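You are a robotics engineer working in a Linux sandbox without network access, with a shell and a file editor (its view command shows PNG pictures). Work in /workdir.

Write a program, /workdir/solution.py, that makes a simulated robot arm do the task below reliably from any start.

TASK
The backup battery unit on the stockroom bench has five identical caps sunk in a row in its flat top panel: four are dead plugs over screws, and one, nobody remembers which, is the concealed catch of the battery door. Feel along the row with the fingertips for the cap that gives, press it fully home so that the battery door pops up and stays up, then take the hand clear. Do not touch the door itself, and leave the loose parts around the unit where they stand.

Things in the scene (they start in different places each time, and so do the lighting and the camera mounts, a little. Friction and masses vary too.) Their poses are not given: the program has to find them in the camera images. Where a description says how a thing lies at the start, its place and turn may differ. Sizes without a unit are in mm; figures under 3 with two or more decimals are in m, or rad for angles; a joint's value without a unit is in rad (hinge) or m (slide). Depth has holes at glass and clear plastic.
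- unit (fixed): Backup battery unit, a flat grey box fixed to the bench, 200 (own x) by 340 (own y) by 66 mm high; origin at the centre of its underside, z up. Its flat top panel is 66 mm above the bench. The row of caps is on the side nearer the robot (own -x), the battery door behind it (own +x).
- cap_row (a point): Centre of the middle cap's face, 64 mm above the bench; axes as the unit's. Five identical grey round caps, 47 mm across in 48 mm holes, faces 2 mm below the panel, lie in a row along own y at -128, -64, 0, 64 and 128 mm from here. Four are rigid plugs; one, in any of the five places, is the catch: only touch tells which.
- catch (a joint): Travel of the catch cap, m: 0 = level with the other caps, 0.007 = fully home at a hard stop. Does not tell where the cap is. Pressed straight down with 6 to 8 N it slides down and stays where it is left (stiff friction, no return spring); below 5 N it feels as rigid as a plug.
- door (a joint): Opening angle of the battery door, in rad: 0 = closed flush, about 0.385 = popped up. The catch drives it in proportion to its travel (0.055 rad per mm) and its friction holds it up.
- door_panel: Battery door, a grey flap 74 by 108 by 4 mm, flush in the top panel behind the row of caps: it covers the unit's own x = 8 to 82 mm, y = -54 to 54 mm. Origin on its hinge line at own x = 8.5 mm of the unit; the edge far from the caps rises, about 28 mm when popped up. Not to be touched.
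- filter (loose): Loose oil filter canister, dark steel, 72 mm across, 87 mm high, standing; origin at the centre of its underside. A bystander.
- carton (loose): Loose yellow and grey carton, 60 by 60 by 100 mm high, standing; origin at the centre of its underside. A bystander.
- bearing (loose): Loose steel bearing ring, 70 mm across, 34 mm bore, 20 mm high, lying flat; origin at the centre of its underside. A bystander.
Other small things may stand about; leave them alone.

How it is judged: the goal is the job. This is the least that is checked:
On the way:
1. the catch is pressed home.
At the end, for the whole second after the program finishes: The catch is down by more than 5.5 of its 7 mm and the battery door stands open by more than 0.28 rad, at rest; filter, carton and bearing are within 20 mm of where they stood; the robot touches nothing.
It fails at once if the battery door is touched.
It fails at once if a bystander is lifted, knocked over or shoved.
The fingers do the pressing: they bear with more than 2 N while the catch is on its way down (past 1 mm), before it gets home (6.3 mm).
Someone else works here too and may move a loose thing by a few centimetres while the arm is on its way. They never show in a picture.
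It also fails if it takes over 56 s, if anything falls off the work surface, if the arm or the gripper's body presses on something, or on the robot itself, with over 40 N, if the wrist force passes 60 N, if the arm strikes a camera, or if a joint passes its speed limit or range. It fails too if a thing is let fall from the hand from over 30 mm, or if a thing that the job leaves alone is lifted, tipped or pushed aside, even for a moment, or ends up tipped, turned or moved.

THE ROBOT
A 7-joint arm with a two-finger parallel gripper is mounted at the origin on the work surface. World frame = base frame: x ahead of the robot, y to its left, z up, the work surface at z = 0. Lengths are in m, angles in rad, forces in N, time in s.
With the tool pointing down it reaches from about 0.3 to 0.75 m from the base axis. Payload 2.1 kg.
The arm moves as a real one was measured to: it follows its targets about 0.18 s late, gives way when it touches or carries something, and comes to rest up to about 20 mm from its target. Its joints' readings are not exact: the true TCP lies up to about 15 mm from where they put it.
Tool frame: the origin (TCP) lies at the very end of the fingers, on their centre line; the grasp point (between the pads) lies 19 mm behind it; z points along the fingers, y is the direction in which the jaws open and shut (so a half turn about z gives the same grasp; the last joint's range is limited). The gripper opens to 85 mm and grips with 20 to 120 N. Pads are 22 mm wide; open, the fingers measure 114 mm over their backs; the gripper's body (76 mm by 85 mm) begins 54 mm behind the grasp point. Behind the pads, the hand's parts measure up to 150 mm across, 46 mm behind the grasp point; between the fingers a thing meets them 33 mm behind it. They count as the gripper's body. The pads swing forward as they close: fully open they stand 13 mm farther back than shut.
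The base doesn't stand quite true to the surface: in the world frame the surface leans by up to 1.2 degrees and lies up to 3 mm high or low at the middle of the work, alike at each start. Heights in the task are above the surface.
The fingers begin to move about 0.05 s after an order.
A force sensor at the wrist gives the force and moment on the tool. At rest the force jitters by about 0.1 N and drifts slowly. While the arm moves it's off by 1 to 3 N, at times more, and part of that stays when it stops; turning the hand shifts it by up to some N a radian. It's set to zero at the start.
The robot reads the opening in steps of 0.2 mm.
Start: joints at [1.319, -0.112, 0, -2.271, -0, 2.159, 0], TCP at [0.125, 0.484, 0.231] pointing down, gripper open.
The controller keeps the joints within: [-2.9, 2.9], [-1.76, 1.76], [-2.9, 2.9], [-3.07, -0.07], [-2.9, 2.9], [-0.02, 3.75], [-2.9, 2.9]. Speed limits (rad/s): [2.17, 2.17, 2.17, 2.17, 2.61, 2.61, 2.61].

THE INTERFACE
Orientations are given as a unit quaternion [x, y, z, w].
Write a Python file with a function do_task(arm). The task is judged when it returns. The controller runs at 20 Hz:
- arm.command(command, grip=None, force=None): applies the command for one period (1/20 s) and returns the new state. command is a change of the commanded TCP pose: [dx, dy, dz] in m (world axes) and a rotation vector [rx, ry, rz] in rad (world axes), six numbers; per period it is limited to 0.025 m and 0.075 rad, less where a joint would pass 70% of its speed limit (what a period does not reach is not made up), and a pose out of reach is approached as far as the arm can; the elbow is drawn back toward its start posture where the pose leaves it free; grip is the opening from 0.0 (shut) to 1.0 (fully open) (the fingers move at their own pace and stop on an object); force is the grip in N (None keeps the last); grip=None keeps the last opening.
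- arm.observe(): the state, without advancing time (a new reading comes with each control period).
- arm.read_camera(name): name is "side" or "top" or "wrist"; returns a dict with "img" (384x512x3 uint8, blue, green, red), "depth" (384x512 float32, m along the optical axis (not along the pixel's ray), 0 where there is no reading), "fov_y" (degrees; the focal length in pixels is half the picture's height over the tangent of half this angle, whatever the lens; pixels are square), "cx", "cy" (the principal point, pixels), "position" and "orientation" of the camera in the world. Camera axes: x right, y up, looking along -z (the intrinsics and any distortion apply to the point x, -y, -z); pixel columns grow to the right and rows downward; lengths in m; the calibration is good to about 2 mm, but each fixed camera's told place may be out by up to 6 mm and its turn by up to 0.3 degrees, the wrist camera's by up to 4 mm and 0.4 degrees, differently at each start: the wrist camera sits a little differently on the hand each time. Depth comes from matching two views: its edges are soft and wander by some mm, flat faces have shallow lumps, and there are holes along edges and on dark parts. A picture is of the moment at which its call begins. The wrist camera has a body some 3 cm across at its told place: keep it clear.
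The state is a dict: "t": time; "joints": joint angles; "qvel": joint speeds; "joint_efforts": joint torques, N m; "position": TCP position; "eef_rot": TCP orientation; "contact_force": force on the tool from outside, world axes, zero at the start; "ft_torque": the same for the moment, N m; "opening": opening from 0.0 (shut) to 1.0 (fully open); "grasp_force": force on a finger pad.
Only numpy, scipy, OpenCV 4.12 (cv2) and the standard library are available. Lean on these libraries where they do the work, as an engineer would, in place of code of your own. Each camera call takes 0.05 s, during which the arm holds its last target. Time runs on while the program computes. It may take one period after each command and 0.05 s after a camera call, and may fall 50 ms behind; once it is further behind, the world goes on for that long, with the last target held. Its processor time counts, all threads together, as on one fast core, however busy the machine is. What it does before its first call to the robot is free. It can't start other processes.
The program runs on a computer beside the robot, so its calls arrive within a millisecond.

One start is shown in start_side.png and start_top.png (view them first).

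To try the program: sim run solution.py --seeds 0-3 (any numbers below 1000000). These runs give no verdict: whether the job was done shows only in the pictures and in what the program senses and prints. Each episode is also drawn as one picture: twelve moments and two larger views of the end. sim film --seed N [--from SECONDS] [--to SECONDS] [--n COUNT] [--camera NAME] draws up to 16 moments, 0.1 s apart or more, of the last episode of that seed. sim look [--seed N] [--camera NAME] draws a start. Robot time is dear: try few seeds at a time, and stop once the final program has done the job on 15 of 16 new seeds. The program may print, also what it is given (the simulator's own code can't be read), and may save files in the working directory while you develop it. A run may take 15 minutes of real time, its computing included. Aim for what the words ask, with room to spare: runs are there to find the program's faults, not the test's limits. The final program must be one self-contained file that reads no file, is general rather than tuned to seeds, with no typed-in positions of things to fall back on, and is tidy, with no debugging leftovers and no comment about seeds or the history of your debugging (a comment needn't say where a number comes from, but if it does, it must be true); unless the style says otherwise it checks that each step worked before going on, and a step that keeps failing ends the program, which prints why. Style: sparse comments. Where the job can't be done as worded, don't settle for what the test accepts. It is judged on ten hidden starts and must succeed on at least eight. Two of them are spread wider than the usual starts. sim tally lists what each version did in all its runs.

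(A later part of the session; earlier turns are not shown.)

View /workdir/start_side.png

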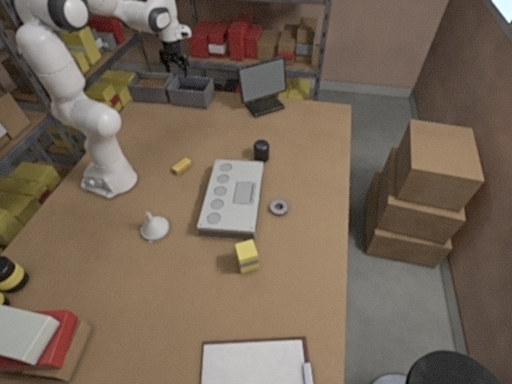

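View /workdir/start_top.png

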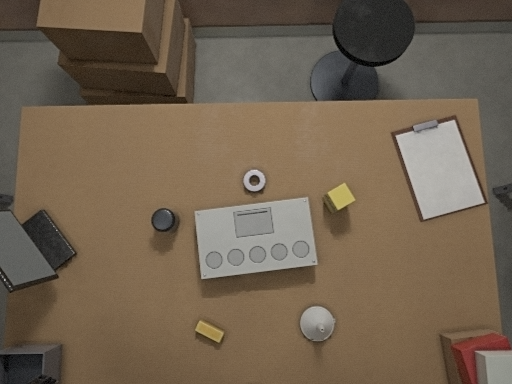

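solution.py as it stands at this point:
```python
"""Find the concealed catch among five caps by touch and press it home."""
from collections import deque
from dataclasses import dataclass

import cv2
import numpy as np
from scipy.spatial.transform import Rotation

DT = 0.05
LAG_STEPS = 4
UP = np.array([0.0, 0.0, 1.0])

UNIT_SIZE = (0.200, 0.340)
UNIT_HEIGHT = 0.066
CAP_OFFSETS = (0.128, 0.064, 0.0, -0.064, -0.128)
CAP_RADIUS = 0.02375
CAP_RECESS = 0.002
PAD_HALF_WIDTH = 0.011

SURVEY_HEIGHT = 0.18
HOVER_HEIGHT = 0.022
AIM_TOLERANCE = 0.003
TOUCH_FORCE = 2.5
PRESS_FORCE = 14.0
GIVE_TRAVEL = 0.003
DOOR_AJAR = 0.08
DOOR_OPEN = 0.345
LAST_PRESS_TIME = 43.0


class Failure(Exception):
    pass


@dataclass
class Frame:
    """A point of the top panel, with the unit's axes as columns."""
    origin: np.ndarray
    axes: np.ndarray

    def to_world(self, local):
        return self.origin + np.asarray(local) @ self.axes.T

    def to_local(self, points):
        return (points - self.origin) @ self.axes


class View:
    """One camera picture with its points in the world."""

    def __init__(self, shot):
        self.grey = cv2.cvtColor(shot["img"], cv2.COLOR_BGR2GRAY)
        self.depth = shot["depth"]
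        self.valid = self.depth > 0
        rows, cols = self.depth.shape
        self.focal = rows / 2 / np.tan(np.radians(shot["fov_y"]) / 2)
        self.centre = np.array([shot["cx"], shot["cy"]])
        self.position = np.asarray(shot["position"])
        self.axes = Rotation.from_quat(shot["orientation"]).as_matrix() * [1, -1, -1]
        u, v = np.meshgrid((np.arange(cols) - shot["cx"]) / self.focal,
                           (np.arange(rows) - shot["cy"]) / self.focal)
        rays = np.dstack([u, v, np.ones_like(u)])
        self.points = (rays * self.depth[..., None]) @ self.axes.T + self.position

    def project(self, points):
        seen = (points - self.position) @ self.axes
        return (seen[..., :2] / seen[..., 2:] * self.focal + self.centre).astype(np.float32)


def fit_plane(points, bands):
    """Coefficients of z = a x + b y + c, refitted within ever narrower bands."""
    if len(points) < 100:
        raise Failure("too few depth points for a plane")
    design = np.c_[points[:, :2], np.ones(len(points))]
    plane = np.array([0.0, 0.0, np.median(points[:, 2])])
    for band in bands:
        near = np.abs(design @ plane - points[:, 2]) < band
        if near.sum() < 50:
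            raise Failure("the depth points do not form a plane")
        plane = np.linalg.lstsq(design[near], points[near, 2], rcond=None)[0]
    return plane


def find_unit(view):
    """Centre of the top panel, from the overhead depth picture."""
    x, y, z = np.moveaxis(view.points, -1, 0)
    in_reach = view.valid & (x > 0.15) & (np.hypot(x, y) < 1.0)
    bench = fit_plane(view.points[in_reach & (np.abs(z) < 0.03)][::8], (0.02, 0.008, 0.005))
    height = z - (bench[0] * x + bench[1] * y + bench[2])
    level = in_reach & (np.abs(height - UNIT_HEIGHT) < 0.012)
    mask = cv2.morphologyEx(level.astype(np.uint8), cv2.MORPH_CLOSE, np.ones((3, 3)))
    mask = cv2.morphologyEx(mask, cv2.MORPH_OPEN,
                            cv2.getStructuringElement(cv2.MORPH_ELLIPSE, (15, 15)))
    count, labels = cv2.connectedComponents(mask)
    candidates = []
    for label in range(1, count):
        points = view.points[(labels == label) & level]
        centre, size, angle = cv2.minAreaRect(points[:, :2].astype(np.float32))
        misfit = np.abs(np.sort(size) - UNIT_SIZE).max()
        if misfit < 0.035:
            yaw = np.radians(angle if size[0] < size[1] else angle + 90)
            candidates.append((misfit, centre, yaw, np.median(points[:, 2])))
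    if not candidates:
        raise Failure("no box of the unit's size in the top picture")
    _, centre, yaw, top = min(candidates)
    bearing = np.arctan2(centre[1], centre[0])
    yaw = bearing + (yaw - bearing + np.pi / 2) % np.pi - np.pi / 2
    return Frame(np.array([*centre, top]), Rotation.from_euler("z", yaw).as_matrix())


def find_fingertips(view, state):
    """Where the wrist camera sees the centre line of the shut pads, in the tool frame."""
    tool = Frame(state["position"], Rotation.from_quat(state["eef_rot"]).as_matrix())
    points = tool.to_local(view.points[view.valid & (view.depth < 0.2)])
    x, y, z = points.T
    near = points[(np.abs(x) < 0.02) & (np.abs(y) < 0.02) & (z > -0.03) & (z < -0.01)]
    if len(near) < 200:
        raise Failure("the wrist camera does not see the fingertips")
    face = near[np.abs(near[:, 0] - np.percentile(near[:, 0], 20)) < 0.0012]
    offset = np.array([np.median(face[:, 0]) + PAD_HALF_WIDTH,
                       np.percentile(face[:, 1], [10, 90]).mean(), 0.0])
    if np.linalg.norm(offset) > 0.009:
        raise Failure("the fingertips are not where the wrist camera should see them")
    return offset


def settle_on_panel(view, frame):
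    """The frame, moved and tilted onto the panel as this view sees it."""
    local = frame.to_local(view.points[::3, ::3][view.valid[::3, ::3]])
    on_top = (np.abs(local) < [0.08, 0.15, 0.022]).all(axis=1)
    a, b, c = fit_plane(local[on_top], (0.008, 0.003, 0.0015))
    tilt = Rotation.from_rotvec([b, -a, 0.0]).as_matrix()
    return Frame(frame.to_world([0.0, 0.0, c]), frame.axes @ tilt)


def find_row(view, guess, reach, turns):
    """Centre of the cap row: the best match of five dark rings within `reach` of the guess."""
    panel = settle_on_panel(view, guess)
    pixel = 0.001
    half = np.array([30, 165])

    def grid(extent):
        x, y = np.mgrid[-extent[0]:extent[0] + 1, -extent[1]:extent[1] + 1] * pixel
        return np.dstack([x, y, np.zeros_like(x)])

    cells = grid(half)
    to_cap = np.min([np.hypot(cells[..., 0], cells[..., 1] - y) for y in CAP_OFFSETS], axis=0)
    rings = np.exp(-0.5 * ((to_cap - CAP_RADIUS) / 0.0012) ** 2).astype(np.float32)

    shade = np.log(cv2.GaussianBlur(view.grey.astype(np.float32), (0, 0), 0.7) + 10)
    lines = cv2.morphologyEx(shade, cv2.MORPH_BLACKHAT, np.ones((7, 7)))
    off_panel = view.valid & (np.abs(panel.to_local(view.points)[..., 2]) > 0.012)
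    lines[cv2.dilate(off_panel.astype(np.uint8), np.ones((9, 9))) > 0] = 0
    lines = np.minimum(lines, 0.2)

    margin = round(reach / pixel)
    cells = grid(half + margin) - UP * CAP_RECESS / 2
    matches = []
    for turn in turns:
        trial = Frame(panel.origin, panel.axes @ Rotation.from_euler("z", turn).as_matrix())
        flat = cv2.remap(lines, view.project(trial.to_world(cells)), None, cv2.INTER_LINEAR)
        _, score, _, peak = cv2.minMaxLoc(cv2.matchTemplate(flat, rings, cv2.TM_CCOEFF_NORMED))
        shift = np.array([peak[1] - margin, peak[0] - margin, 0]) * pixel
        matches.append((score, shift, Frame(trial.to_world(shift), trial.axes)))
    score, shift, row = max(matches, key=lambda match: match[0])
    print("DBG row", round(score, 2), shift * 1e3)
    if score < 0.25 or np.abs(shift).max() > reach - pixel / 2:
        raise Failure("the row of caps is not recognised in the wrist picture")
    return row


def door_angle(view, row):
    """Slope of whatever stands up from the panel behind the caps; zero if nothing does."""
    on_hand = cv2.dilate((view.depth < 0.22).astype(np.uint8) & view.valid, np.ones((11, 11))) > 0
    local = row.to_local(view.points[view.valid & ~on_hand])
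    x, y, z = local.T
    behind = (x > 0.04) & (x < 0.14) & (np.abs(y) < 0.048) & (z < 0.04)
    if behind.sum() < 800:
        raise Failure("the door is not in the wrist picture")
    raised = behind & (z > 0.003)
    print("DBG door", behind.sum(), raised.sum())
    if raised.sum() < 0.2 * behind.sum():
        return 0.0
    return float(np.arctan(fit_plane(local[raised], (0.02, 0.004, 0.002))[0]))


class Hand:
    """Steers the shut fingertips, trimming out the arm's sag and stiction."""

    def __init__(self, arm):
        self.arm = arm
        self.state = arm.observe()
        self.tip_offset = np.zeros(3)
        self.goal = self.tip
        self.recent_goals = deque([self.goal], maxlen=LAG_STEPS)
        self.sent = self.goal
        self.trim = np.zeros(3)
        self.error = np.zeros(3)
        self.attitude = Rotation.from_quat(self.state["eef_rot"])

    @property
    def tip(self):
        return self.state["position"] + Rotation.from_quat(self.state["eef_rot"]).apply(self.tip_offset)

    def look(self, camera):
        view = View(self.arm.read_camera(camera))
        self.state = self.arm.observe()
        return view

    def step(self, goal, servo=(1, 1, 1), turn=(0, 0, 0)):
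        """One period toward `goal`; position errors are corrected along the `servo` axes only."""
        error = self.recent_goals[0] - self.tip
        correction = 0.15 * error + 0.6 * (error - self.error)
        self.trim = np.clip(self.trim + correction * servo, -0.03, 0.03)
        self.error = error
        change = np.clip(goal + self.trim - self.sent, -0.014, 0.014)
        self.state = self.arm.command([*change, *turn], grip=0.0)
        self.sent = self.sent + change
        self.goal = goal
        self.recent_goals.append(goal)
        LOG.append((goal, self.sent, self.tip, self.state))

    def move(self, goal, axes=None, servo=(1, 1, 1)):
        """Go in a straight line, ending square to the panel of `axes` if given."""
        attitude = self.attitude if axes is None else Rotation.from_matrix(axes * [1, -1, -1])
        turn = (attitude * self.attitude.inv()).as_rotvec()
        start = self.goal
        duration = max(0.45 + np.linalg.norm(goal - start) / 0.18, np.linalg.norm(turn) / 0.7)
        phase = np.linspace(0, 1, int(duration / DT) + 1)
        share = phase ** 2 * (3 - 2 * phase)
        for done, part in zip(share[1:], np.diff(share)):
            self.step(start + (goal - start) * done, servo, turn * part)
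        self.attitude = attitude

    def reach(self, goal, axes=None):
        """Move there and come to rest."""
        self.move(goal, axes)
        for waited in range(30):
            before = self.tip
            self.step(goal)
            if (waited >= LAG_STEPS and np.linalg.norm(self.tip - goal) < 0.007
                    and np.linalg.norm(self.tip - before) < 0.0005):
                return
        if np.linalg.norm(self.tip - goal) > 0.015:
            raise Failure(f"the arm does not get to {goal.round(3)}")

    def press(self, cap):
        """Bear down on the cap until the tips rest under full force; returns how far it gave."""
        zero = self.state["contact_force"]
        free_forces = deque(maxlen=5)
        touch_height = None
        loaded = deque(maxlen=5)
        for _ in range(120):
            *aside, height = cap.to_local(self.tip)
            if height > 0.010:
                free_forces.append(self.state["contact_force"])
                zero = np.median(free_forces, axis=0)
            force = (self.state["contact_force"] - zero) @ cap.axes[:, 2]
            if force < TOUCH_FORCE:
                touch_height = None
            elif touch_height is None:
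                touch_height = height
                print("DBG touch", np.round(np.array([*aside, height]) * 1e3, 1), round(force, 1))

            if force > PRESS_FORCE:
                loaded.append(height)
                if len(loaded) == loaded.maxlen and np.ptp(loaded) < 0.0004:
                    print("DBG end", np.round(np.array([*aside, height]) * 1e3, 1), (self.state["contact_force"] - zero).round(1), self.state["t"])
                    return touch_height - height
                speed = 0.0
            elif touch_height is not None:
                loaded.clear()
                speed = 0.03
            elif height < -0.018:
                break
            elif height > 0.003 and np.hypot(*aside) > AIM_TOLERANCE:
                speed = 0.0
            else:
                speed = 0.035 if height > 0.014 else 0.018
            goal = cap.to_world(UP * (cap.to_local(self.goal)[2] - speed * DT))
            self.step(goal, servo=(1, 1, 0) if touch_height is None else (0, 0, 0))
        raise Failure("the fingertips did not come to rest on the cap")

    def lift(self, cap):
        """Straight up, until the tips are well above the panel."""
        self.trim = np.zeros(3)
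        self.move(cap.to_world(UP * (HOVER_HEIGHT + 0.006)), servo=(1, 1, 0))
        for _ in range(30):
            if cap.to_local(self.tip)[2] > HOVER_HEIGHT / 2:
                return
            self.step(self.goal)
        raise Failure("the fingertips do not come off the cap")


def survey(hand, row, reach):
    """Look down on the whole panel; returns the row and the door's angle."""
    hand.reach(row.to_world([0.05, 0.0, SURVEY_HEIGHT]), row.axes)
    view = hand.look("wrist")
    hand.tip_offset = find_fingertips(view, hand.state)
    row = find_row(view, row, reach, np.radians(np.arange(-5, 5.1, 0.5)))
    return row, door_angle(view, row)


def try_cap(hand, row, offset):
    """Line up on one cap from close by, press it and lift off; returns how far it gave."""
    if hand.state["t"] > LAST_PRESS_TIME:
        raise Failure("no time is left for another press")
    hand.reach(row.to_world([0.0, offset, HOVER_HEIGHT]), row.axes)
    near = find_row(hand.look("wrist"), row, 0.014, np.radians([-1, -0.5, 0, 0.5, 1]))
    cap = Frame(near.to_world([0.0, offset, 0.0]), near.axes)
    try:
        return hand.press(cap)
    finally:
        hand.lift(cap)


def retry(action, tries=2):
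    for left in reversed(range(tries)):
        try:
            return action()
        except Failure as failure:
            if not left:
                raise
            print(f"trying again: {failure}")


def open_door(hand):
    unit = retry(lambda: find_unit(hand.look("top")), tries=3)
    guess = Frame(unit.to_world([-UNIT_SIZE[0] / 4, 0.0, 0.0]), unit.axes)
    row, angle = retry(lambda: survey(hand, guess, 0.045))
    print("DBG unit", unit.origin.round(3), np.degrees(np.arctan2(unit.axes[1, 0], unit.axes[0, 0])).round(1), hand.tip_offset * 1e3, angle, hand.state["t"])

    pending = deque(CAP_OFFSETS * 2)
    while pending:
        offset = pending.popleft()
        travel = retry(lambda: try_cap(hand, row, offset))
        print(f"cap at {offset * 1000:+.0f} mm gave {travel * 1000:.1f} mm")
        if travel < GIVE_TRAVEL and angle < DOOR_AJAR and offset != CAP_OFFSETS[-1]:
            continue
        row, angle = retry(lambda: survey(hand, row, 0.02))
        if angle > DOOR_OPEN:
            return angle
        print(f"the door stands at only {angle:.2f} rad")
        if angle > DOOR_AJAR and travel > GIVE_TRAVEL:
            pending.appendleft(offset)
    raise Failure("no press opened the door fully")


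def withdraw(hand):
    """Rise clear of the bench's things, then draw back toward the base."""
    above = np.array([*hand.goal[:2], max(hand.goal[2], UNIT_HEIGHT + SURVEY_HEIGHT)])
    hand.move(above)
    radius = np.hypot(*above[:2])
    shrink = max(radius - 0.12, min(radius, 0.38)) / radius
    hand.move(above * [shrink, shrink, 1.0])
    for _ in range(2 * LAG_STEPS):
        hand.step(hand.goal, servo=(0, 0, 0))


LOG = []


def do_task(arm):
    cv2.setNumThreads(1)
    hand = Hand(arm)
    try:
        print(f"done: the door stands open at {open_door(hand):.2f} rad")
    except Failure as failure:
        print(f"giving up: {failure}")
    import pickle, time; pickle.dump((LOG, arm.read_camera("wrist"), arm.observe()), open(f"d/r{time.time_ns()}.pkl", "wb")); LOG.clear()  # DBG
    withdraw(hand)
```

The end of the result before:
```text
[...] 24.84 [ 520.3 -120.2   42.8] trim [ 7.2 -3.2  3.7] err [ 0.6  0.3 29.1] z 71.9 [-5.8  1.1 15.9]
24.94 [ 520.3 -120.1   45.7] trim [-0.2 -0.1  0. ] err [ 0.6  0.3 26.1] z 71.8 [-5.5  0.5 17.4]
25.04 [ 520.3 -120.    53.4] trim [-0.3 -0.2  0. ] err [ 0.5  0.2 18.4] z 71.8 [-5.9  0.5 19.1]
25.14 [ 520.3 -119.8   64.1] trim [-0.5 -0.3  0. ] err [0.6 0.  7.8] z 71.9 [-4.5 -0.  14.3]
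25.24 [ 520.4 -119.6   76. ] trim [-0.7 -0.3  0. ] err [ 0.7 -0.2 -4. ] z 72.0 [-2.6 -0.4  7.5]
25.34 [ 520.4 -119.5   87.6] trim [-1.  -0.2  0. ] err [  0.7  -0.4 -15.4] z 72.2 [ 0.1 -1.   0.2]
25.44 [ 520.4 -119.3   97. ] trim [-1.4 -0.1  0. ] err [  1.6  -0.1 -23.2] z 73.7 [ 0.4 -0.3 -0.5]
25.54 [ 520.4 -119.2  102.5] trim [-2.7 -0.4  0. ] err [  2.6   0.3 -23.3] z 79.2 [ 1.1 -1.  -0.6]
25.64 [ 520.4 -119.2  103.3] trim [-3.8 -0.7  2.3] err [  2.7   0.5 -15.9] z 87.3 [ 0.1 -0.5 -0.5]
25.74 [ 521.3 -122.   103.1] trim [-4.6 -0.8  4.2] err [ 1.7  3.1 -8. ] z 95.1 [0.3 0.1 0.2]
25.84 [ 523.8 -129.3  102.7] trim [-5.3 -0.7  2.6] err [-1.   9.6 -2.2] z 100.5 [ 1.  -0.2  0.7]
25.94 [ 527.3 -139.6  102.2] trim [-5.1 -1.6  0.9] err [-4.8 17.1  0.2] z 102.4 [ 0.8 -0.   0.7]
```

```bash
cd /workdir; python3 - <<'E'
s=open('solution.py').read()
def rep(a,b):
    global s
    assert s.count(a)==1,a
    s=s.replace(a,b)
rep("elif height > 0.003 and np.hypot(*aside) > AIM_TOLERANCE:","elif height > 0.003 and np.hypot(*aside) > AIM_TOLERANCE + 0.25 * height:")
rep("AIM_TOLERANCE = 0.003","AIM_TOLERANCE = 0.002")
rep("speed = 0.035 if height > 0.014 else 0.018","speed = 0.035 if height > 0.014 else 0.015")
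rep('''        self.trim = np.zeros(3)
        self.move(cap''','''        self.trim = self.trim * UP
        self.move(cap''')
rep('''press it and lift off; returns how far it gave."""''','''press it and lift off; returns the row and the give."""''')
rep('''    near = find_row(hand.look("wrist"), row, 0.014, np.radians([-1, -0.5, 0, 0.5, 1]))
    cap = Frame(near.to_world([0.0, offset, 0.0]), near.axes)
    try:
        return hand.press(cap)
''','''    near = find_row(hand.look("wrist"), row, 0.018, np.radians([-1, -0.5, 0, 0.5, 1]))
    cap = Frame(near.to_world([0.0, offset, 0.0]), near.axes)
    try:
        return Frame(cap.origin - offset * row.axes[:, 1], row.axes), hand.press(cap)
''')
rep('''    finally:
''','''    finally:
        import time; cv2.imwrite(f"d/p{time.time_ns()}.png", hand.arm.read_camera("wrist")["img"][170:330, 170:340])  # DBG
''')
rep("        travel = retry(","        row, travel = retry(")
rep("survey(hand, row, 0.02)","survey(hand, row, 0.025)")
open('solution.py','w').write(s)
E
sim run solution.py --seeds 7-11; python3 - <<'E'
import cv2,glob,numpy as np
im=[cv2.resize(cv2.imread(f),None,fx=1.6,fy=1.6) for f in sorted(glob.glob('d/p*.png'))]
while len(im)%5: im.append(im[0]*0)
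cv2.imwrite('m.png',np.vstack([np.hstack(im[i:i+5]) for i in range(0,len(im),5)]))
E
```

View /workdir/m.png

```text
seed 7: ran (19.42 s, 0.17 s of it while the program computed)
  peaks (forces smoothed over 0.04 s; joint_speed as a share of its limit): {'wrist_N': 18.94, 'joint_speed': 0.33}
  printed:
    DBG row 0.93 [14.  1.  0.]
    DBG door 6160 1
    DBG unit [0.493 0.056 0.064] -32.7 [0.58284407 1.08858542 0.        ] 0.0 4.1
    DBG row 0.58 [-4.  3.  0.]
    DBG touch [-1.5 -1.9 -1.5] 3.8
    DBG touch [-1.2 -1.5 -1.5] 4.5
    DBG end [-1.2 -1.5 -1.8] [-6.1 -2.2 16.2] 9.3083
    cap at +128 mm gave 0.3 mm
    DBG row 0.73 [ 1. -1.  0.]
    DBG touch [-1.1 -0.9 -1.6] 4.5
    DBG end [-1.2 -0.7 -9. ] [-6.8 -1.9 14.4] 13.5083
    cap at +64 mm gave 7.3 mm
    DBG row 0.82 [ 5. -3.  0.]
    DBG door 6701 4590
    done: the door stands open at 0.38 rad
seed 8: ran (18.84 s, 0.19 s of it while the program computed)
  peaks (forces smoothed over 0.04 s; joint_speed as a share of its limit): {'wrist_N': 18.77, 'joint_speed': 0.32}
  printed:
    DBG row 0.92 [12. -6.  0.]
    DBG door 6408 0
    DBG unit [0.592 0.186 0.068] -5.3 [1.61626555 1.1891309  0.        ] 0.0 4.0
    DBG row 0.59 [-4.  3.  0.]
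    DBG touch [-0.5 -0.2 -0.9] 3.5
    DBG end [-0.6 -0.3 -1.3] [-5.3 -2.9 16.4] 8.3583
    cap at +128 mm gave 0.4 mm
    DBG row 0.74 [1. 0. 0.]
    DBG touch [-1.7 -0.8 -1.1] 4.5
    DBG touch [-1.6 -0.7 -1.1] 2.6
    DBG end [-1.7 -0.6 -8.4] [-7.7 -3.6 15.6] 12.9083
    cap at +64 mm gave 7.3 mm
    DBG row 0.82 [ 3. -3.  0.]
    DBG door 6993 4873
    done: the door stands open at 0.38 rad
seed 9: ran (14.53 s, 0.18 s of it while the program computed)
  peaks (forces smoothed over 0.04 s; joint_speed as a share of its limit): {'wrist_N': 17.03, 'joint_speed': 0.32}
  printed:
    DBG row 0.92 [ 2. -9.  0.]
    DBG door 7065 0
    DBG unit [ 0.493 -0.093  0.067] -5.3 [ 0.84803056 -1.38868403  0.        ] 0.0 4.6
    DBG row 0.58 [0. 6. 0.]
    DBG touch [ 0.5  0.1 -1.1] 3.9
    DBG end [ 0.3  0.3 -8.4] [-5.6 -0.7 15.5] 8.5083
    cap at +128 mm gave 7.3 mm
    DBG row 0.85 [ 0. -6.  0.]
    DBG door 7143 5019
    done: the door stands open at 0.38 rad
seed 10: ran (30.59 s, 0.19 s of it while the program computed)
  peaks (forces smoothed over 0.04 s; joint_speed as a share of its limit): {'wrist_N': 20.18, 'joint_speed': 0.32}
  printed:
    DBG row 0.89 [14. -8.  0.]
    DBG door 6392 0
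    DBG unit [ 0.498 -0.127  0.071] -31.7 [2.80494596 2.6360343  0.        ] 0.0 4.75
    DBG row 0.58 [-3.  5.  0.]
    DBG touch [-0.3 -0.3  0.9] 3.4
    DBG end [-0.4 -0.3  0.6] [-6.4 -0.7 16.7] 8.8167
    cap at +128 mm gave 0.3 mm
    DBG row 0.72 [ 0. -1.  0.]
    DBG touch [-1.4 -0.6  0.8] 3.7
    DBG end [-1.4 -0.6  0.5] [-7.2  1.  17.7] 12.6667
    cap at +64 mm gave 0.2 mm
    DBG row 0.79 [ 1. -1.  0.]
    DBG touch [-1.1 -0.5  0.6] 6.6
    DBG end [-1.1 -0.5  0.5] [-7.3  1.6 18.5] 16.5167
    cap at +0 mm gave 0.2 mm
    DBG row 0.72 [-1. -1.  0.]
    DBG touch [-1.4 -0.5  0.7] 14.3
    DBG touch [-1.2 -0.3  0.8] 3.9
    DBG end [-1.2 -0.3  0.6] [-6.7  2.6 17.7] 20.5167
    cap at -64 mm gave 0.2 mm
    DBG row 0.6 [-1. -1.  0.]
    DBG touch [-1.  -0.2  0.7] 3.0
    DBG end [-1.1 -0.  -6.6] [-6.3  3.6 16.3] 24.3667
    cap at -128 mm gave 7.4 mm
    DBG row 0.79 [ 2. -2.  0.]
    DBG door 7060 4862
    done: the door stands open at 0.38 rad
seed 11: ran (24.03 s, 0.18 s of it while the program computed)
  peaks (forces smoothed over 0.04 s; joint_speed as a share of its limit): {'wrist_N': 18.27, 'joint_speed': 0.32}
  printed:
    DBG row 0.92 [20.  2.  0.]
    DBG door 6095 0
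    DBG unit [ 0.613 -0.054  0.061] -41.6 [ 4.16207589 -1.02691579  0.        ] 0.0 4.8
    DBG row 0.59 [-3.  2.  0.]
    DBG touch [-1.9 -1.7  1.3] 9.5
    DBG touch [-1.7 -1.4  1.3] 3.7
    DBG end [-1.7 -1.5  0.9] [-5.6  0.  16.4] 9.6
    cap at +128 mm gave 0.4 mm
    DBG row 0.74 [1. 0. 0.]
    DBG touch [-0.2 -0.2  1.1] 2.9
    DBG end [-0.3 -0.2  0.7] [-5.9  0.1 15.9] 13.95
    cap at +64 mm gave 0.4 mm
    DBG row 0.79 [0. 0. 0.]
    DBG touch [-1.9 -1.5  1. ] 2.7
    DBG end [-2.  -1.3 -6.3] [-8.5  0.6 15.7] 18.25
    cap at +0 mm gave 7.3 mm
    DBG row 0.84 [ 4. -2.  0.]
    DBG door 6874 4652
    done: the door stands open at 0.38 rad
seed 7 drawn, picture: /workdir/pics/film_15_7.png
seed 8 drawn, picture: /workdir/pics/film_15_8.png
seed 9 drawn, picture: /workdir/pics/film_15_9.png
seed 10 drawn, picture: /workdir/pics/film_15_10.png
seed 11 drawn, picture: /workdir/pics/film_15_11.png
5 run
```

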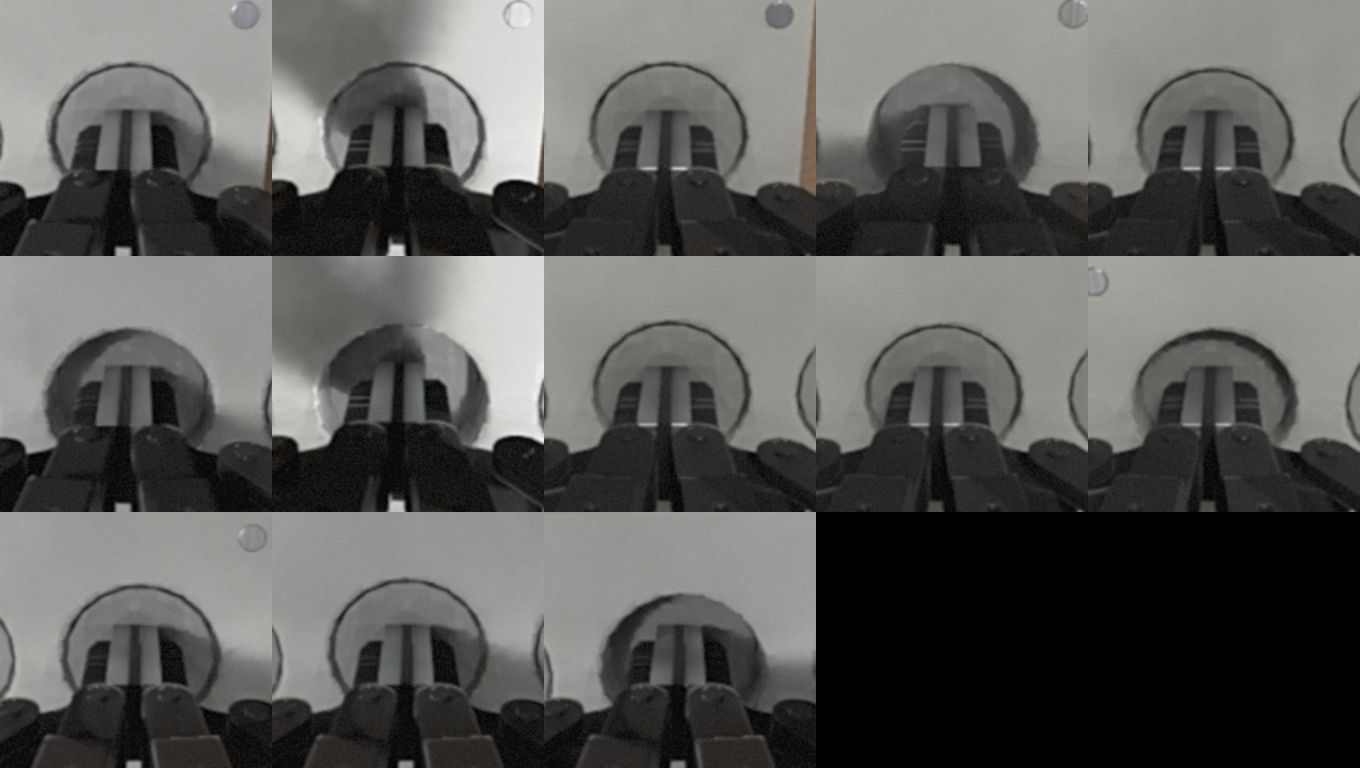

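```bash
cd /workdir; python3 - <<'E'
s=open('solution.py').read()
s=''.join(l for l in s.splitlines(True) if 'DBG' not in l and 'LOG.append' not in l)
s=s.replace("LOG = []\n\n\n","")
a='''        return Frame(cap.origin - offset * row.axes[:, 1], row.axes), hand.press(cap)
    finally:
        hand.lift(cap)
'''
assert a in s
s=s.replace(a,'''        travel = hand.press(cap)
    finally:
        hand.lift(cap)
    return Frame(cap.origin - offset * row.axes[:, 1], row.axes), travel
''')
a='''        if travel < GIVE_TRAVEL and angle < DOOR_AJAR and offset != CAP_OFFSETS[-1]:
'''
assert a in s
s=s.replace(a,'''        # The door is checked after any give, and at the row's end in case a give went unfelt.
'''+a)
open('solution.py','w').write(s)
E
sed -n '150,400p' solution.py; sim run solution.py --seeds 100-107
```

```text
    shade = np.log(cv2.GaussianBlur(view.grey.astype(np.float32), (0, 0), 0.7) + 10)
    lines = cv2.morphologyEx(shade, cv2.MORPH_BLACKHAT, np.ones((7, 7)))
    off_panel = view.valid & (np.abs(panel.to_local(view.points)[..., 2]) > 0.012)
    lines[cv2.dilate(off_panel.astype(np.uint8), np.ones((9, 9))) > 0] = 0
    lines = np.minimum(lines, 0.2)

    margin = round(reach / pixel)
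    cells = grid(half + margin) - UP * CAP_RECESS / 2
    matches = []
    for turn in turns:
        trial = Frame(panel.origin, panel.axes @ Rotation.from_euler("z", turn).as_matrix())
        flat = cv2.remap(lines, view.project(trial.to_world(cells)), None, cv2.INTER_LINEAR)
        _, score, _, peak = cv2.minMaxLoc(cv2.matchTemplate(flat, rings, cv2.TM_CCOEFF_NORMED))
        shift = np.array([peak[1] - margin, peak[0] - margin, 0]) * pixel
        matches.append((score, shift, Frame(trial.to_world(shift), trial.axes)))
    score, shift, row = max(matches, key=lambda match: match[0])
    if score < 0.25 or np.abs(shift).max() > reach - pixel / 2:
        raise Failure("the row of caps is not recognised in the wrist picture")
    return row


def door_angle(view, row):
    """Slope of whatever stands up from the panel behind the caps; zero if nothing does."""
    on_hand = cv2.dilate((view.depth < 0.22).astype(np.uint8) & view.valid, np.ones((11, 11))) > 0
    local = row.to_local(view.points[view.valid & ~on_hand])
    x, y, z = local.T
    behind = (x > 0.04) & (x < 0.14) & (np.abs(y) < 0.048) & (z < 0.04)
    if behind.sum() < 800:
        raise Failure("the door is not in the wrist picture")
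    raised = behind & (z > 0.003)
    if raised.sum() < 0.2 * behind.sum():
        return 0.0
    return float(np.arctan(fit_plane(local[raised], (0.02, 0.004, 0.002))[0]))


class Hand:
    """Steers the shut fingertips, trimming out the arm's sag and stiction."""

    def __init__(self, arm):
        self.arm = arm
        self.state = arm.observe()
        self.tip_offset = np.zeros(3)
        self.goal = self.tip
        self.recent_goals = deque([self.goal], maxlen=LAG_STEPS)
        self.sent = self.goal
        self.trim = np.zeros(3)
        self.error = np.zeros(3)
        self.attitude = Rotation.from_quat(self.state["eef_rot"])

    @property
    def tip(self):
        return self.state["position"] + Rotation.from_quat(self.state["eef_rot"]).apply(self.tip_offset)

    def look(self, camera):
        view = View(self.arm.read_camera(camera))
        self.state = self.arm.observe()
        return view

    def step(self, goal, servo=(1, 1, 1), turn=(0, 0, 0)):
        """One period toward `goal`; position errors are corrected along the `servo` axes only."""
        error = self.recent_goals[0] - self.tip
        correction = 0.15 * error + 0.6 * (error - self.error)
        self.trim = np.clip(self.trim + correction * servo, -0.03, 0.03)
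        self.error = error
        change = np.clip(goal + self.trim - self.sent, -0.014, 0.014)
        self.state = self.arm.command([*change, *turn], grip=0.0)
        self.sent = self.sent + change
        self.goal = goal
        self.recent_goals.append(goal)

    def move(self, goal, axes=None, servo=(1, 1, 1)):
        """Go in a straight line, ending square to the panel of `axes` if given."""
        attitude = self.attitude if axes is None else Rotation.from_matrix(axes * [1, -1, -1])
        turn = (attitude * self.attitude.inv()).as_rotvec()
        start = self.goal
        duration = max(0.45 + np.linalg.norm(goal - start) / 0.18, np.linalg.norm(turn) / 0.7)
        phase = np.linspace(0, 1, int(duration / DT) + 1)
        share = phase ** 2 * (3 - 2 * phase)
        for done, part in zip(share[1:], np.diff(share)):
            self.step(start + (goal - start) * done, servo, turn * part)
        self.attitude = attitude

    def reach(self, goal, axes=None):
        """Move there and come to rest."""
        self.move(goal, axes)
        for waited in range(30):
            before = self.tip
            self.step(goal)
            if (waited >= LAG_STEPS and np.linalg.norm(self.tip - goal) < 0.007
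                    and np.linalg.norm(self.tip - before) < 0.0005):
                return
        if np.linalg.norm(self.tip - goal) > 0.015:
            raise Failure(f"the arm does not get to {goal.round(3)}")

    def press(self, cap):
        """Bear down on the cap until the tips rest under full force; returns how far it gave."""
        zero = self.state["contact_force"]
        free_forces = deque(maxlen=5)
        touch_height = None
        loaded = deque(maxlen=5)
        for _ in range(120):
            *aside, height = cap.to_local(self.tip)
            if height > 0.010:
                free_forces.append(self.state["contact_force"])
                zero = np.median(free_forces, axis=0)
            force = (self.state["contact_force"] - zero) @ cap.axes[:, 2]
            if force < TOUCH_FORCE:
                touch_height = None
            elif touch_height is None:
                touch_height = height

            if force > PRESS_FORCE:
                loaded.append(height)
                if len(loaded) == loaded.maxlen and np.ptp(loaded) < 0.0004:
                    return touch_height - height
                speed = 0.0
            elif touch_height is not None:
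                loaded.clear()
                speed = 0.03
            elif height < -0.018:
                break
            elif height > 0.003 and np.hypot(*aside) > AIM_TOLERANCE + 0.25 * height:
                speed = 0.0
            else:
                speed = 0.035 if height > 0.014 else 0.015
            goal = cap.to_world(UP * (cap.to_local(self.goal)[2] - speed * DT))
            self.step(goal, servo=(1, 1, 0) if touch_height is None else (0, 0, 0))
        raise Failure("the fingertips did not come to rest on the cap")

    def lift(self, cap):
        """Straight up, until the tips are well above the panel."""
        self.trim = self.trim * UP
        self.move(cap.to_world(UP * (HOVER_HEIGHT + 0.006)), servo=(1, 1, 0))
        for _ in range(30):
            if cap.to_local(self.tip)[2] > HOVER_HEIGHT / 2:
                return
            self.step(self.goal)
        raise Failure("the fingertips do not come off the cap")


def survey(hand, row, reach):
    """Look down on the whole panel; returns the row and the door's angle."""
    hand.reach(row.to_world([0.05, 0.0, SURVEY_HEIGHT]), row.axes)
    view = hand.look("wrist")
    hand.tip_offset = find_fingertips(view, hand.state)
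    row = find_row(view, row, reach, np.radians(np.arange(-5, 5.1, 0.5)))
    return row, door_angle(view, row)


def try_cap(hand, row, offset):
    """Line up on one cap from close by, press it and lift off; returns the row and the give."""
    if hand.state["t"] > LAST_PRESS_TIME:
        raise Failure("no time is left for another press")
    hand.reach(row.to_world([0.0, offset, HOVER_HEIGHT]), row.axes)
    near = find_row(hand.look("wrist"), row, 0.018, np.radians([-1, -0.5, 0, 0.5, 1]))
    cap = Frame(near.to_world([0.0, offset, 0.0]), near.axes)
    try:
        travel = hand.press(cap)
    finally:
        hand.lift(cap)
    return Frame(cap.origin - offset * row.axes[:, 1], row.axes), travel


def retry(action, tries=2):
    for left in reversed(range(tries)):
        try:
            return action()
        except Failure as failure:
            if not left:
                raise
            print(f"trying again: {failure}")


def open_door(hand):
    unit = retry(lambda: find_unit(hand.look("top")), tries=3)
    guess = Frame(unit.to_world([-UNIT_SIZE[0] / 4, 0.0, 0.0]), unit.axes)
    row, angle = retry(lambda: survey(hand, guess, 0.045))

    pending = deque(CAP_OFFSETS * 2)
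    while pending:
        offset = pending.popleft()
        row, travel = retry(lambda: try_cap(hand, row, offset))
        print(f"cap at {offset * 1000:+.0f} mm gave {travel * 1000:.1f} mm")
        # The door is checked after any give, and at the row's end in case a give went unfelt.
        if travel < GIVE_TRAVEL and angle < DOOR_AJAR and offset != CAP_OFFSETS[-1]:
            continue
        row, angle = retry(lambda: survey(hand, row, 0.025))
        if angle > DOOR_OPEN:
            return angle
        print(f"the door stands at only {angle:.2f} rad")
        if angle > DOOR_AJAR and travel > GIVE_TRAVEL:
            pending.appendleft(offset)
    raise Failure("no press opened the door fully")


def withdraw(hand):
    """Rise clear of the bench's things, then draw back toward the base."""
    above = np.array([*hand.goal[:2], max(hand.goal[2], UNIT_HEIGHT + SURVEY_HEIGHT)])
    hand.move(above)
    radius = np.hypot(*above[:2])
    shrink = max(radius - 0.12, min(radius, 0.38)) / radius
    hand.move(above * [shrink, shrink, 1.0])
    for _ in range(2 * LAG_STEPS):
        hand.step(hand.goal, servo=(0, 0, 0))


def do_task(arm):
    cv2.setNumThreads(1)
    hand = Hand(arm)
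    try:
        print(f"done: the door stands open at {open_door(hand):.2f} rad")
    except Failure as failure:
        print(f"giving up: {failure}")
    withdraw(hand)
seed 100: ran (31.32 s, 0.17 s of it while the program computed)
  peaks (forces smoothed over 0.04 s; joint_speed as a share of its limit): {'wrist_N': 19.43, 'joint_speed': 0.3}
  printed:
    cap at +128 mm gave 0.3 mm
    cap at +64 mm gave 0.3 mm
    cap at +0 mm gave 0.2 mm
    cap at -64 mm gave 0.2 mm
    cap at -128 mm gave 7.3 mm
    done: the door stands open at 0.38 rad
seed 101: ran (19.32 s, 0.17 s of it while the program computed)
  peaks (forces smoothed over 0.04 s; joint_speed as a share of its limit): {'wrist_N': 20.5, 'joint_speed': 0.3}
  printed:
    cap at +128 mm gave 0.2 mm
    cap at +64 mm gave 7.2 mm
    done: the door stands open at 0.38 rad
seed 102: ran (17.2 s, 0.2 s of it while the program computed)
  peaks (forces smoothed over 0.04 s; joint_speed as a share of its limit): {'wrist_N': 19.52, 'joint_speed': 0.31}
  printed:
    cap at +128 mm gave 0.2 mm
    cap at +64 mm gave 7.1 mm
    done: the door stands open at 0.38 rad
seed 103: ran (14.75 s, 0.2 s of it while the program computed)
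  peaks (forces smoothed over 0.04 s; joint_speed as a share of its limit): {'wrist_N': 16.7, 'joint_speed': 0.29}
  printed:
    cap at +128 mm gave 7.4 mm
    done: the door stands open at 0.38 rad
seed 104: ran (14.69 s, 0.19 s of it while the program computed)
  peaks (forces smoothed over 0.04 s; joint_speed as a share of its limit): {'wrist_N': 16.79, 'joint_speed': 0.33}
  printed:
    cap at +128 mm gave 7.5 mm
    done: the door stands open at 0.38 rad
seed 105: ran (22.67 s, 0.17 s of it while the program computed)
  peaks (forces smoothed over 0.04 s; joint_speed as a share of its limit): {'wrist_N': 19.36, 'joint_speed': 0.31}
  printed:
    cap at +128 mm gave 0.3 mm
    cap at +64 mm gave 0.2 mm
    cap at +0 mm gave 7.3 mm
    done: the door stands open at 0.38 rad
seed 106: ran (22.24 s, 0.19 s of it while the program computed)
  peaks (forces smoothed over 0.04 s; joint_speed as a share of its limit): {'wrist_N': 18.83, 'joint_speed': 0.31}
  printed:
    cap at +128 mm gave 0.3 mm
    cap at +64 mm gave 0.2 mm
    cap at +0 mm gave 7.3 mm
    done: the door stands open at 0.38 rad
seed 107: ran (22.23 s, 0.18 s of it while the program computed)
  peaks (forces smoothed over 0.04 s; joint_speed as a share of its limit): {'wrist_N': 19.94, 'joint_speed': 0.3}
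  printed:
    cap at +128 mm gave 0.3 mm
    cap at +64 mm gave 0.2 mm
    cap at +0 mm gave 7.3 mm
    done: the door stands open at 0.38 rad
seed 100 drawn, picture: /workdir/pics/film_23_100.png
seed 101 drawn, picture: /workdir/pics/film_23_101.png
seed 102 drawn, picture: /workdir/pics/film_23_102.png
seed 103 drawn, picture: /workdir/pics/film_23_103.png
seed 104 drawn, picture: /workdir/pics/film_23_104.png
seed 105 drawn, picture: /workdir/pics/film_23_105.png
seed 106 drawn, picture: /workdir/pics/film_23_106.png
seed 107 drawn, picture: /workdir/pics/film_23_107.png
8 run
```

```bash
cd /workdir; sim run solution.py --seeds 108-115 | grep -v drawn; python3 - <<'E'
import cv2,glob,numpy as np
im=[cv2.imread(glob.glob(f'pics/film_*_{s}.png')[0])[675:,600:][110:370,120:480] for s in range(100,116)]
cv2.imwrite('m.png',np.vstack([np.hstack(im[i:i+4]) for i in range(0,16,4)]))
E
sim tally
```

View /workdir/m.png

View /workdir/pics/film_23_100.png

```text
seed 108: ran (21.39 s, 0.19 s of it while the program computed)
  peaks (forces smoothed over 0.04 s; joint_speed as a share of its limit): {'wrist_N': 18.72, 'joint_speed': 0.31}
  printed:
    cap at +128 mm gave 0.1 mm
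    cap at +64 mm gave 0.2 mm
    cap at +0 mm gave 7.2 mm
    done: the door stands open at 0.38 rad
seed 109: ran (18.7 s, 0.15 s of it while the program computed)
  peaks (forces smoothed over 0.04 s; joint_speed as a share of its limit): {'wrist_N': 17.33, 'joint_speed': 0.32}
  printed:
    cap at +128 mm gave 0.3 mm
    cap at +64 mm gave 7.3 mm
    done: the door stands open at 0.38 rad
seed 110: ran (14.39 s, 0.14 s of it while the program computed)
  peaks (forces smoothed over 0.04 s; joint_speed as a share of its limit): {'wrist_N': 16.84, 'joint_speed': 0.3}
  printed:
    cap at +128 mm gave 7.3 mm
    done: the door stands open at 0.38 rad
seed 111: ran (26.16 s, 0.16 s of it while the program computed)
  peaks (forces smoothed over 0.04 s; joint_speed as a share of its limit): {'wrist_N': 22.21, 'joint_speed': 0.32}
  printed:
    cap at +128 mm gave 0.2 mm
    cap at +64 mm gave 0.2 mm
    cap at +0 mm gave 0.2 mm
    cap at -64 mm gave 7.2 mm
    done: the door stands open at 0.38 rad
seed 112: ran (15.19 s, 0.19 s of it while the program computed)
  peaks (forces smoothed over 0.04 s; joint_speed as a share of its limit): {'wrist_N': 18.48, 'joint_speed': 0.35}
  printed:
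    cap at +128 mm gave 7.4 mm
    done: the door stands open at 0.38 rad
seed 113: ran (15.28 s, 0.18 s of it while the program computed)
  peaks (forces smoothed over 0.04 s; joint_speed as a share of its limit): {'wrist_N': 17.74, 'joint_speed': 0.35}
  printed:
    cap at +128 mm gave 7.4 mm
    done: the door stands open at 0.38 rad
seed 114: ran (27.31 s, 0.21 s of it while the program computed)
  peaks (forces smoothed over 0.04 s; joint_speed as a share of its limit): {'wrist_N': 19.21, 'joint_speed': 0.33}
  printed:
    cap at +128 mm gave 0.4 mm
    cap at +64 mm gave 0.4 mm
    cap at +0 mm gave 0.3 mm
    cap at -64 mm gave 7.3 mm
    done: the door stands open at 0.38 rad
seed 115: ran (29.26 s, 0.21 s of it while the program computed)
  peaks (forces smoothed over 0.04 s; joint_speed as a share of its limit): {'wrist_N': 20.24, 'joint_speed': 0.3}
  printed:
    cap at +128 mm gave 0.3 mm
    cap at +64 mm gave 0.2 mm
    cap at +0 mm gave 0.2 mm
    cap at -64 mm gave 0.2 mm
    cap at -128 mm gave 7.1 mm
    done: the door stands open at 0.38 rad
8 run
version 1, grab.py: 3 runs, on seeds 0-2; peak wrist force 0 N, highest fall 0 mm, largest shift of a thing to be left alone 0 mm
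version 2, exp.py: 1 runs, on seeds 1; peak wrist force 17 N, highest fall 0 mm, largest shift of a thing to be left alone 0 mm
version 3, solution.py: 2 runs, on seeds 1-2; peak wrist force 18 N, highest fall 0 mm, largest shift of a thing to be left alone 0 mm
version 4, solution.py: 4 runs, on seeds 3-6; peak wrist force 22 N, highest fall 0 mm, largest shift of a thing to be left alone 0 mm
version 5, solution.py: 5 runs, on seeds 7-11; peak wrist force 20 N, highest fall 0 mm, largest shift of a thing to be left alone 0 mm
version 6, solution.py as it stands: 16 runs, on seeds 100-115; peak wrist force 22 N, highest fall 0 mm, largest shift of a thing to be left alone 0 mm
```

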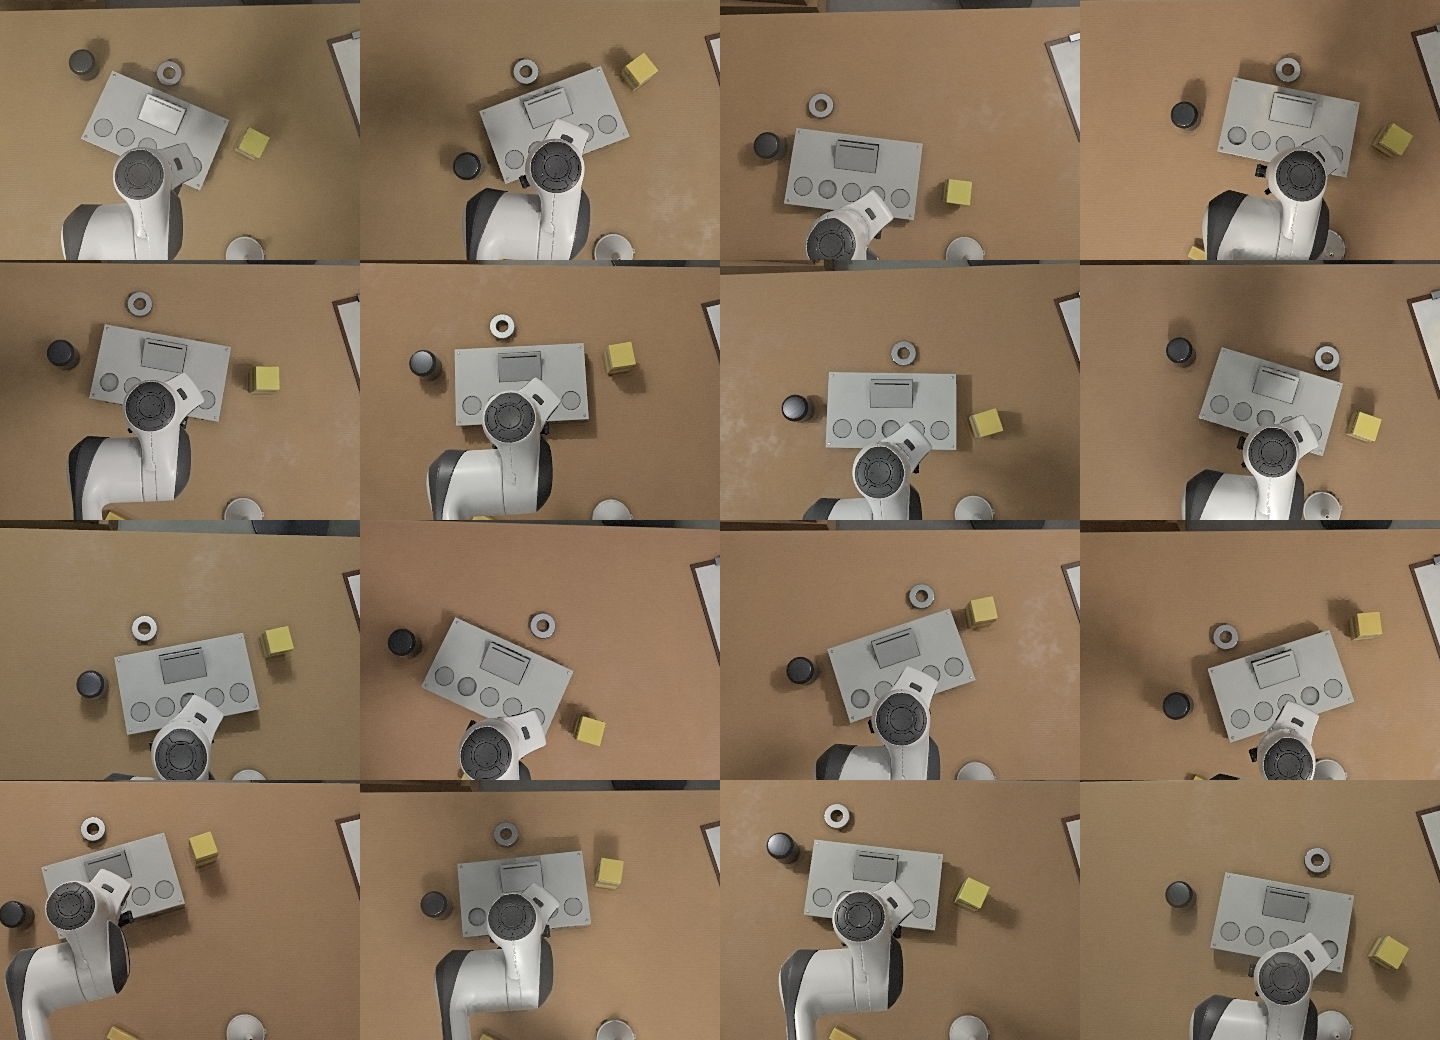

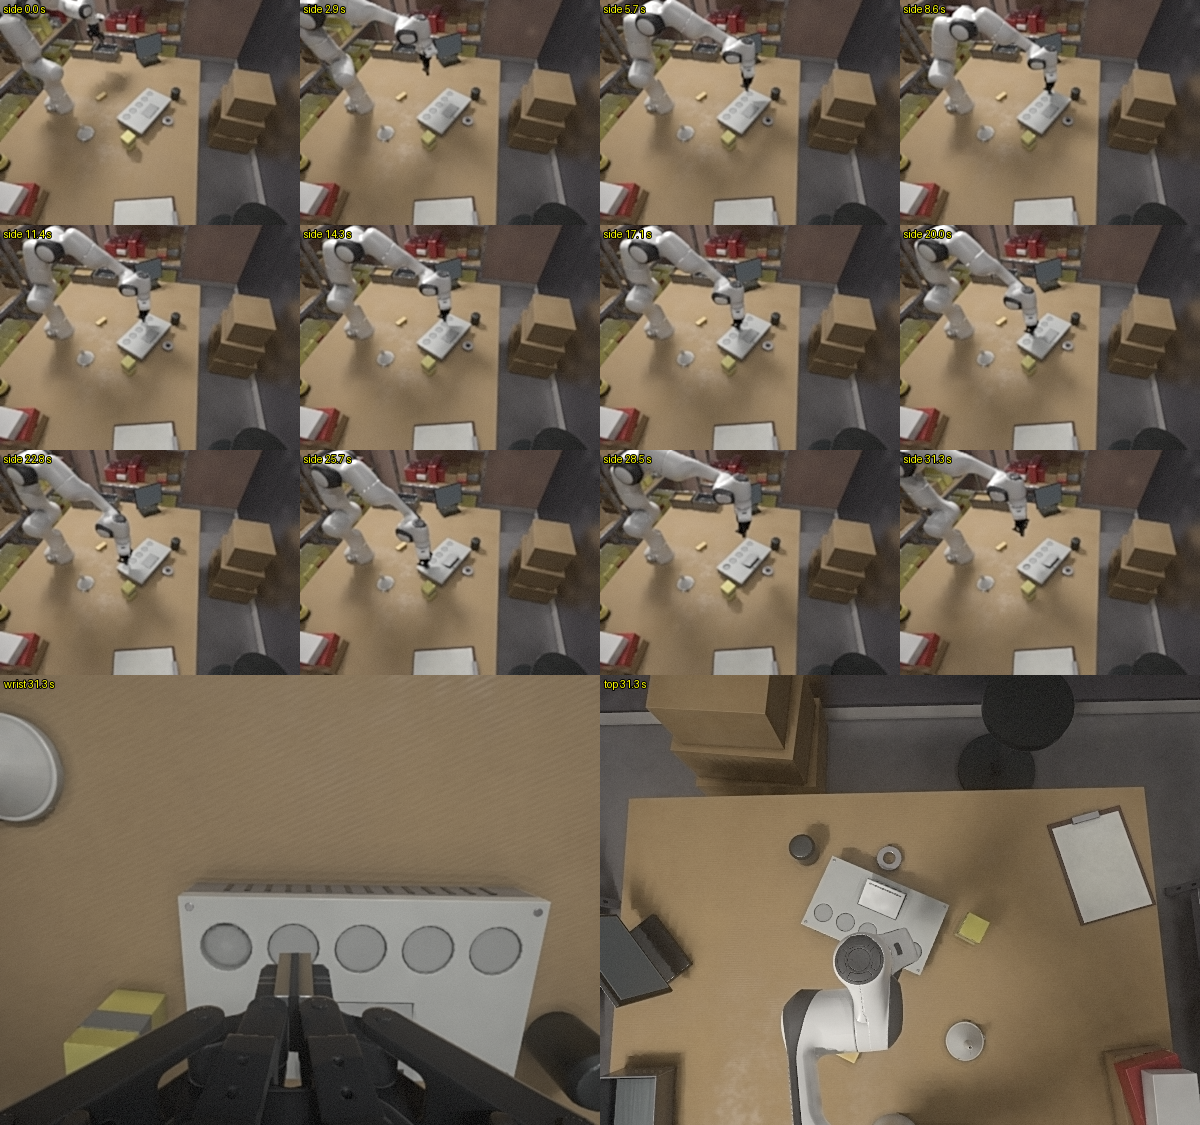

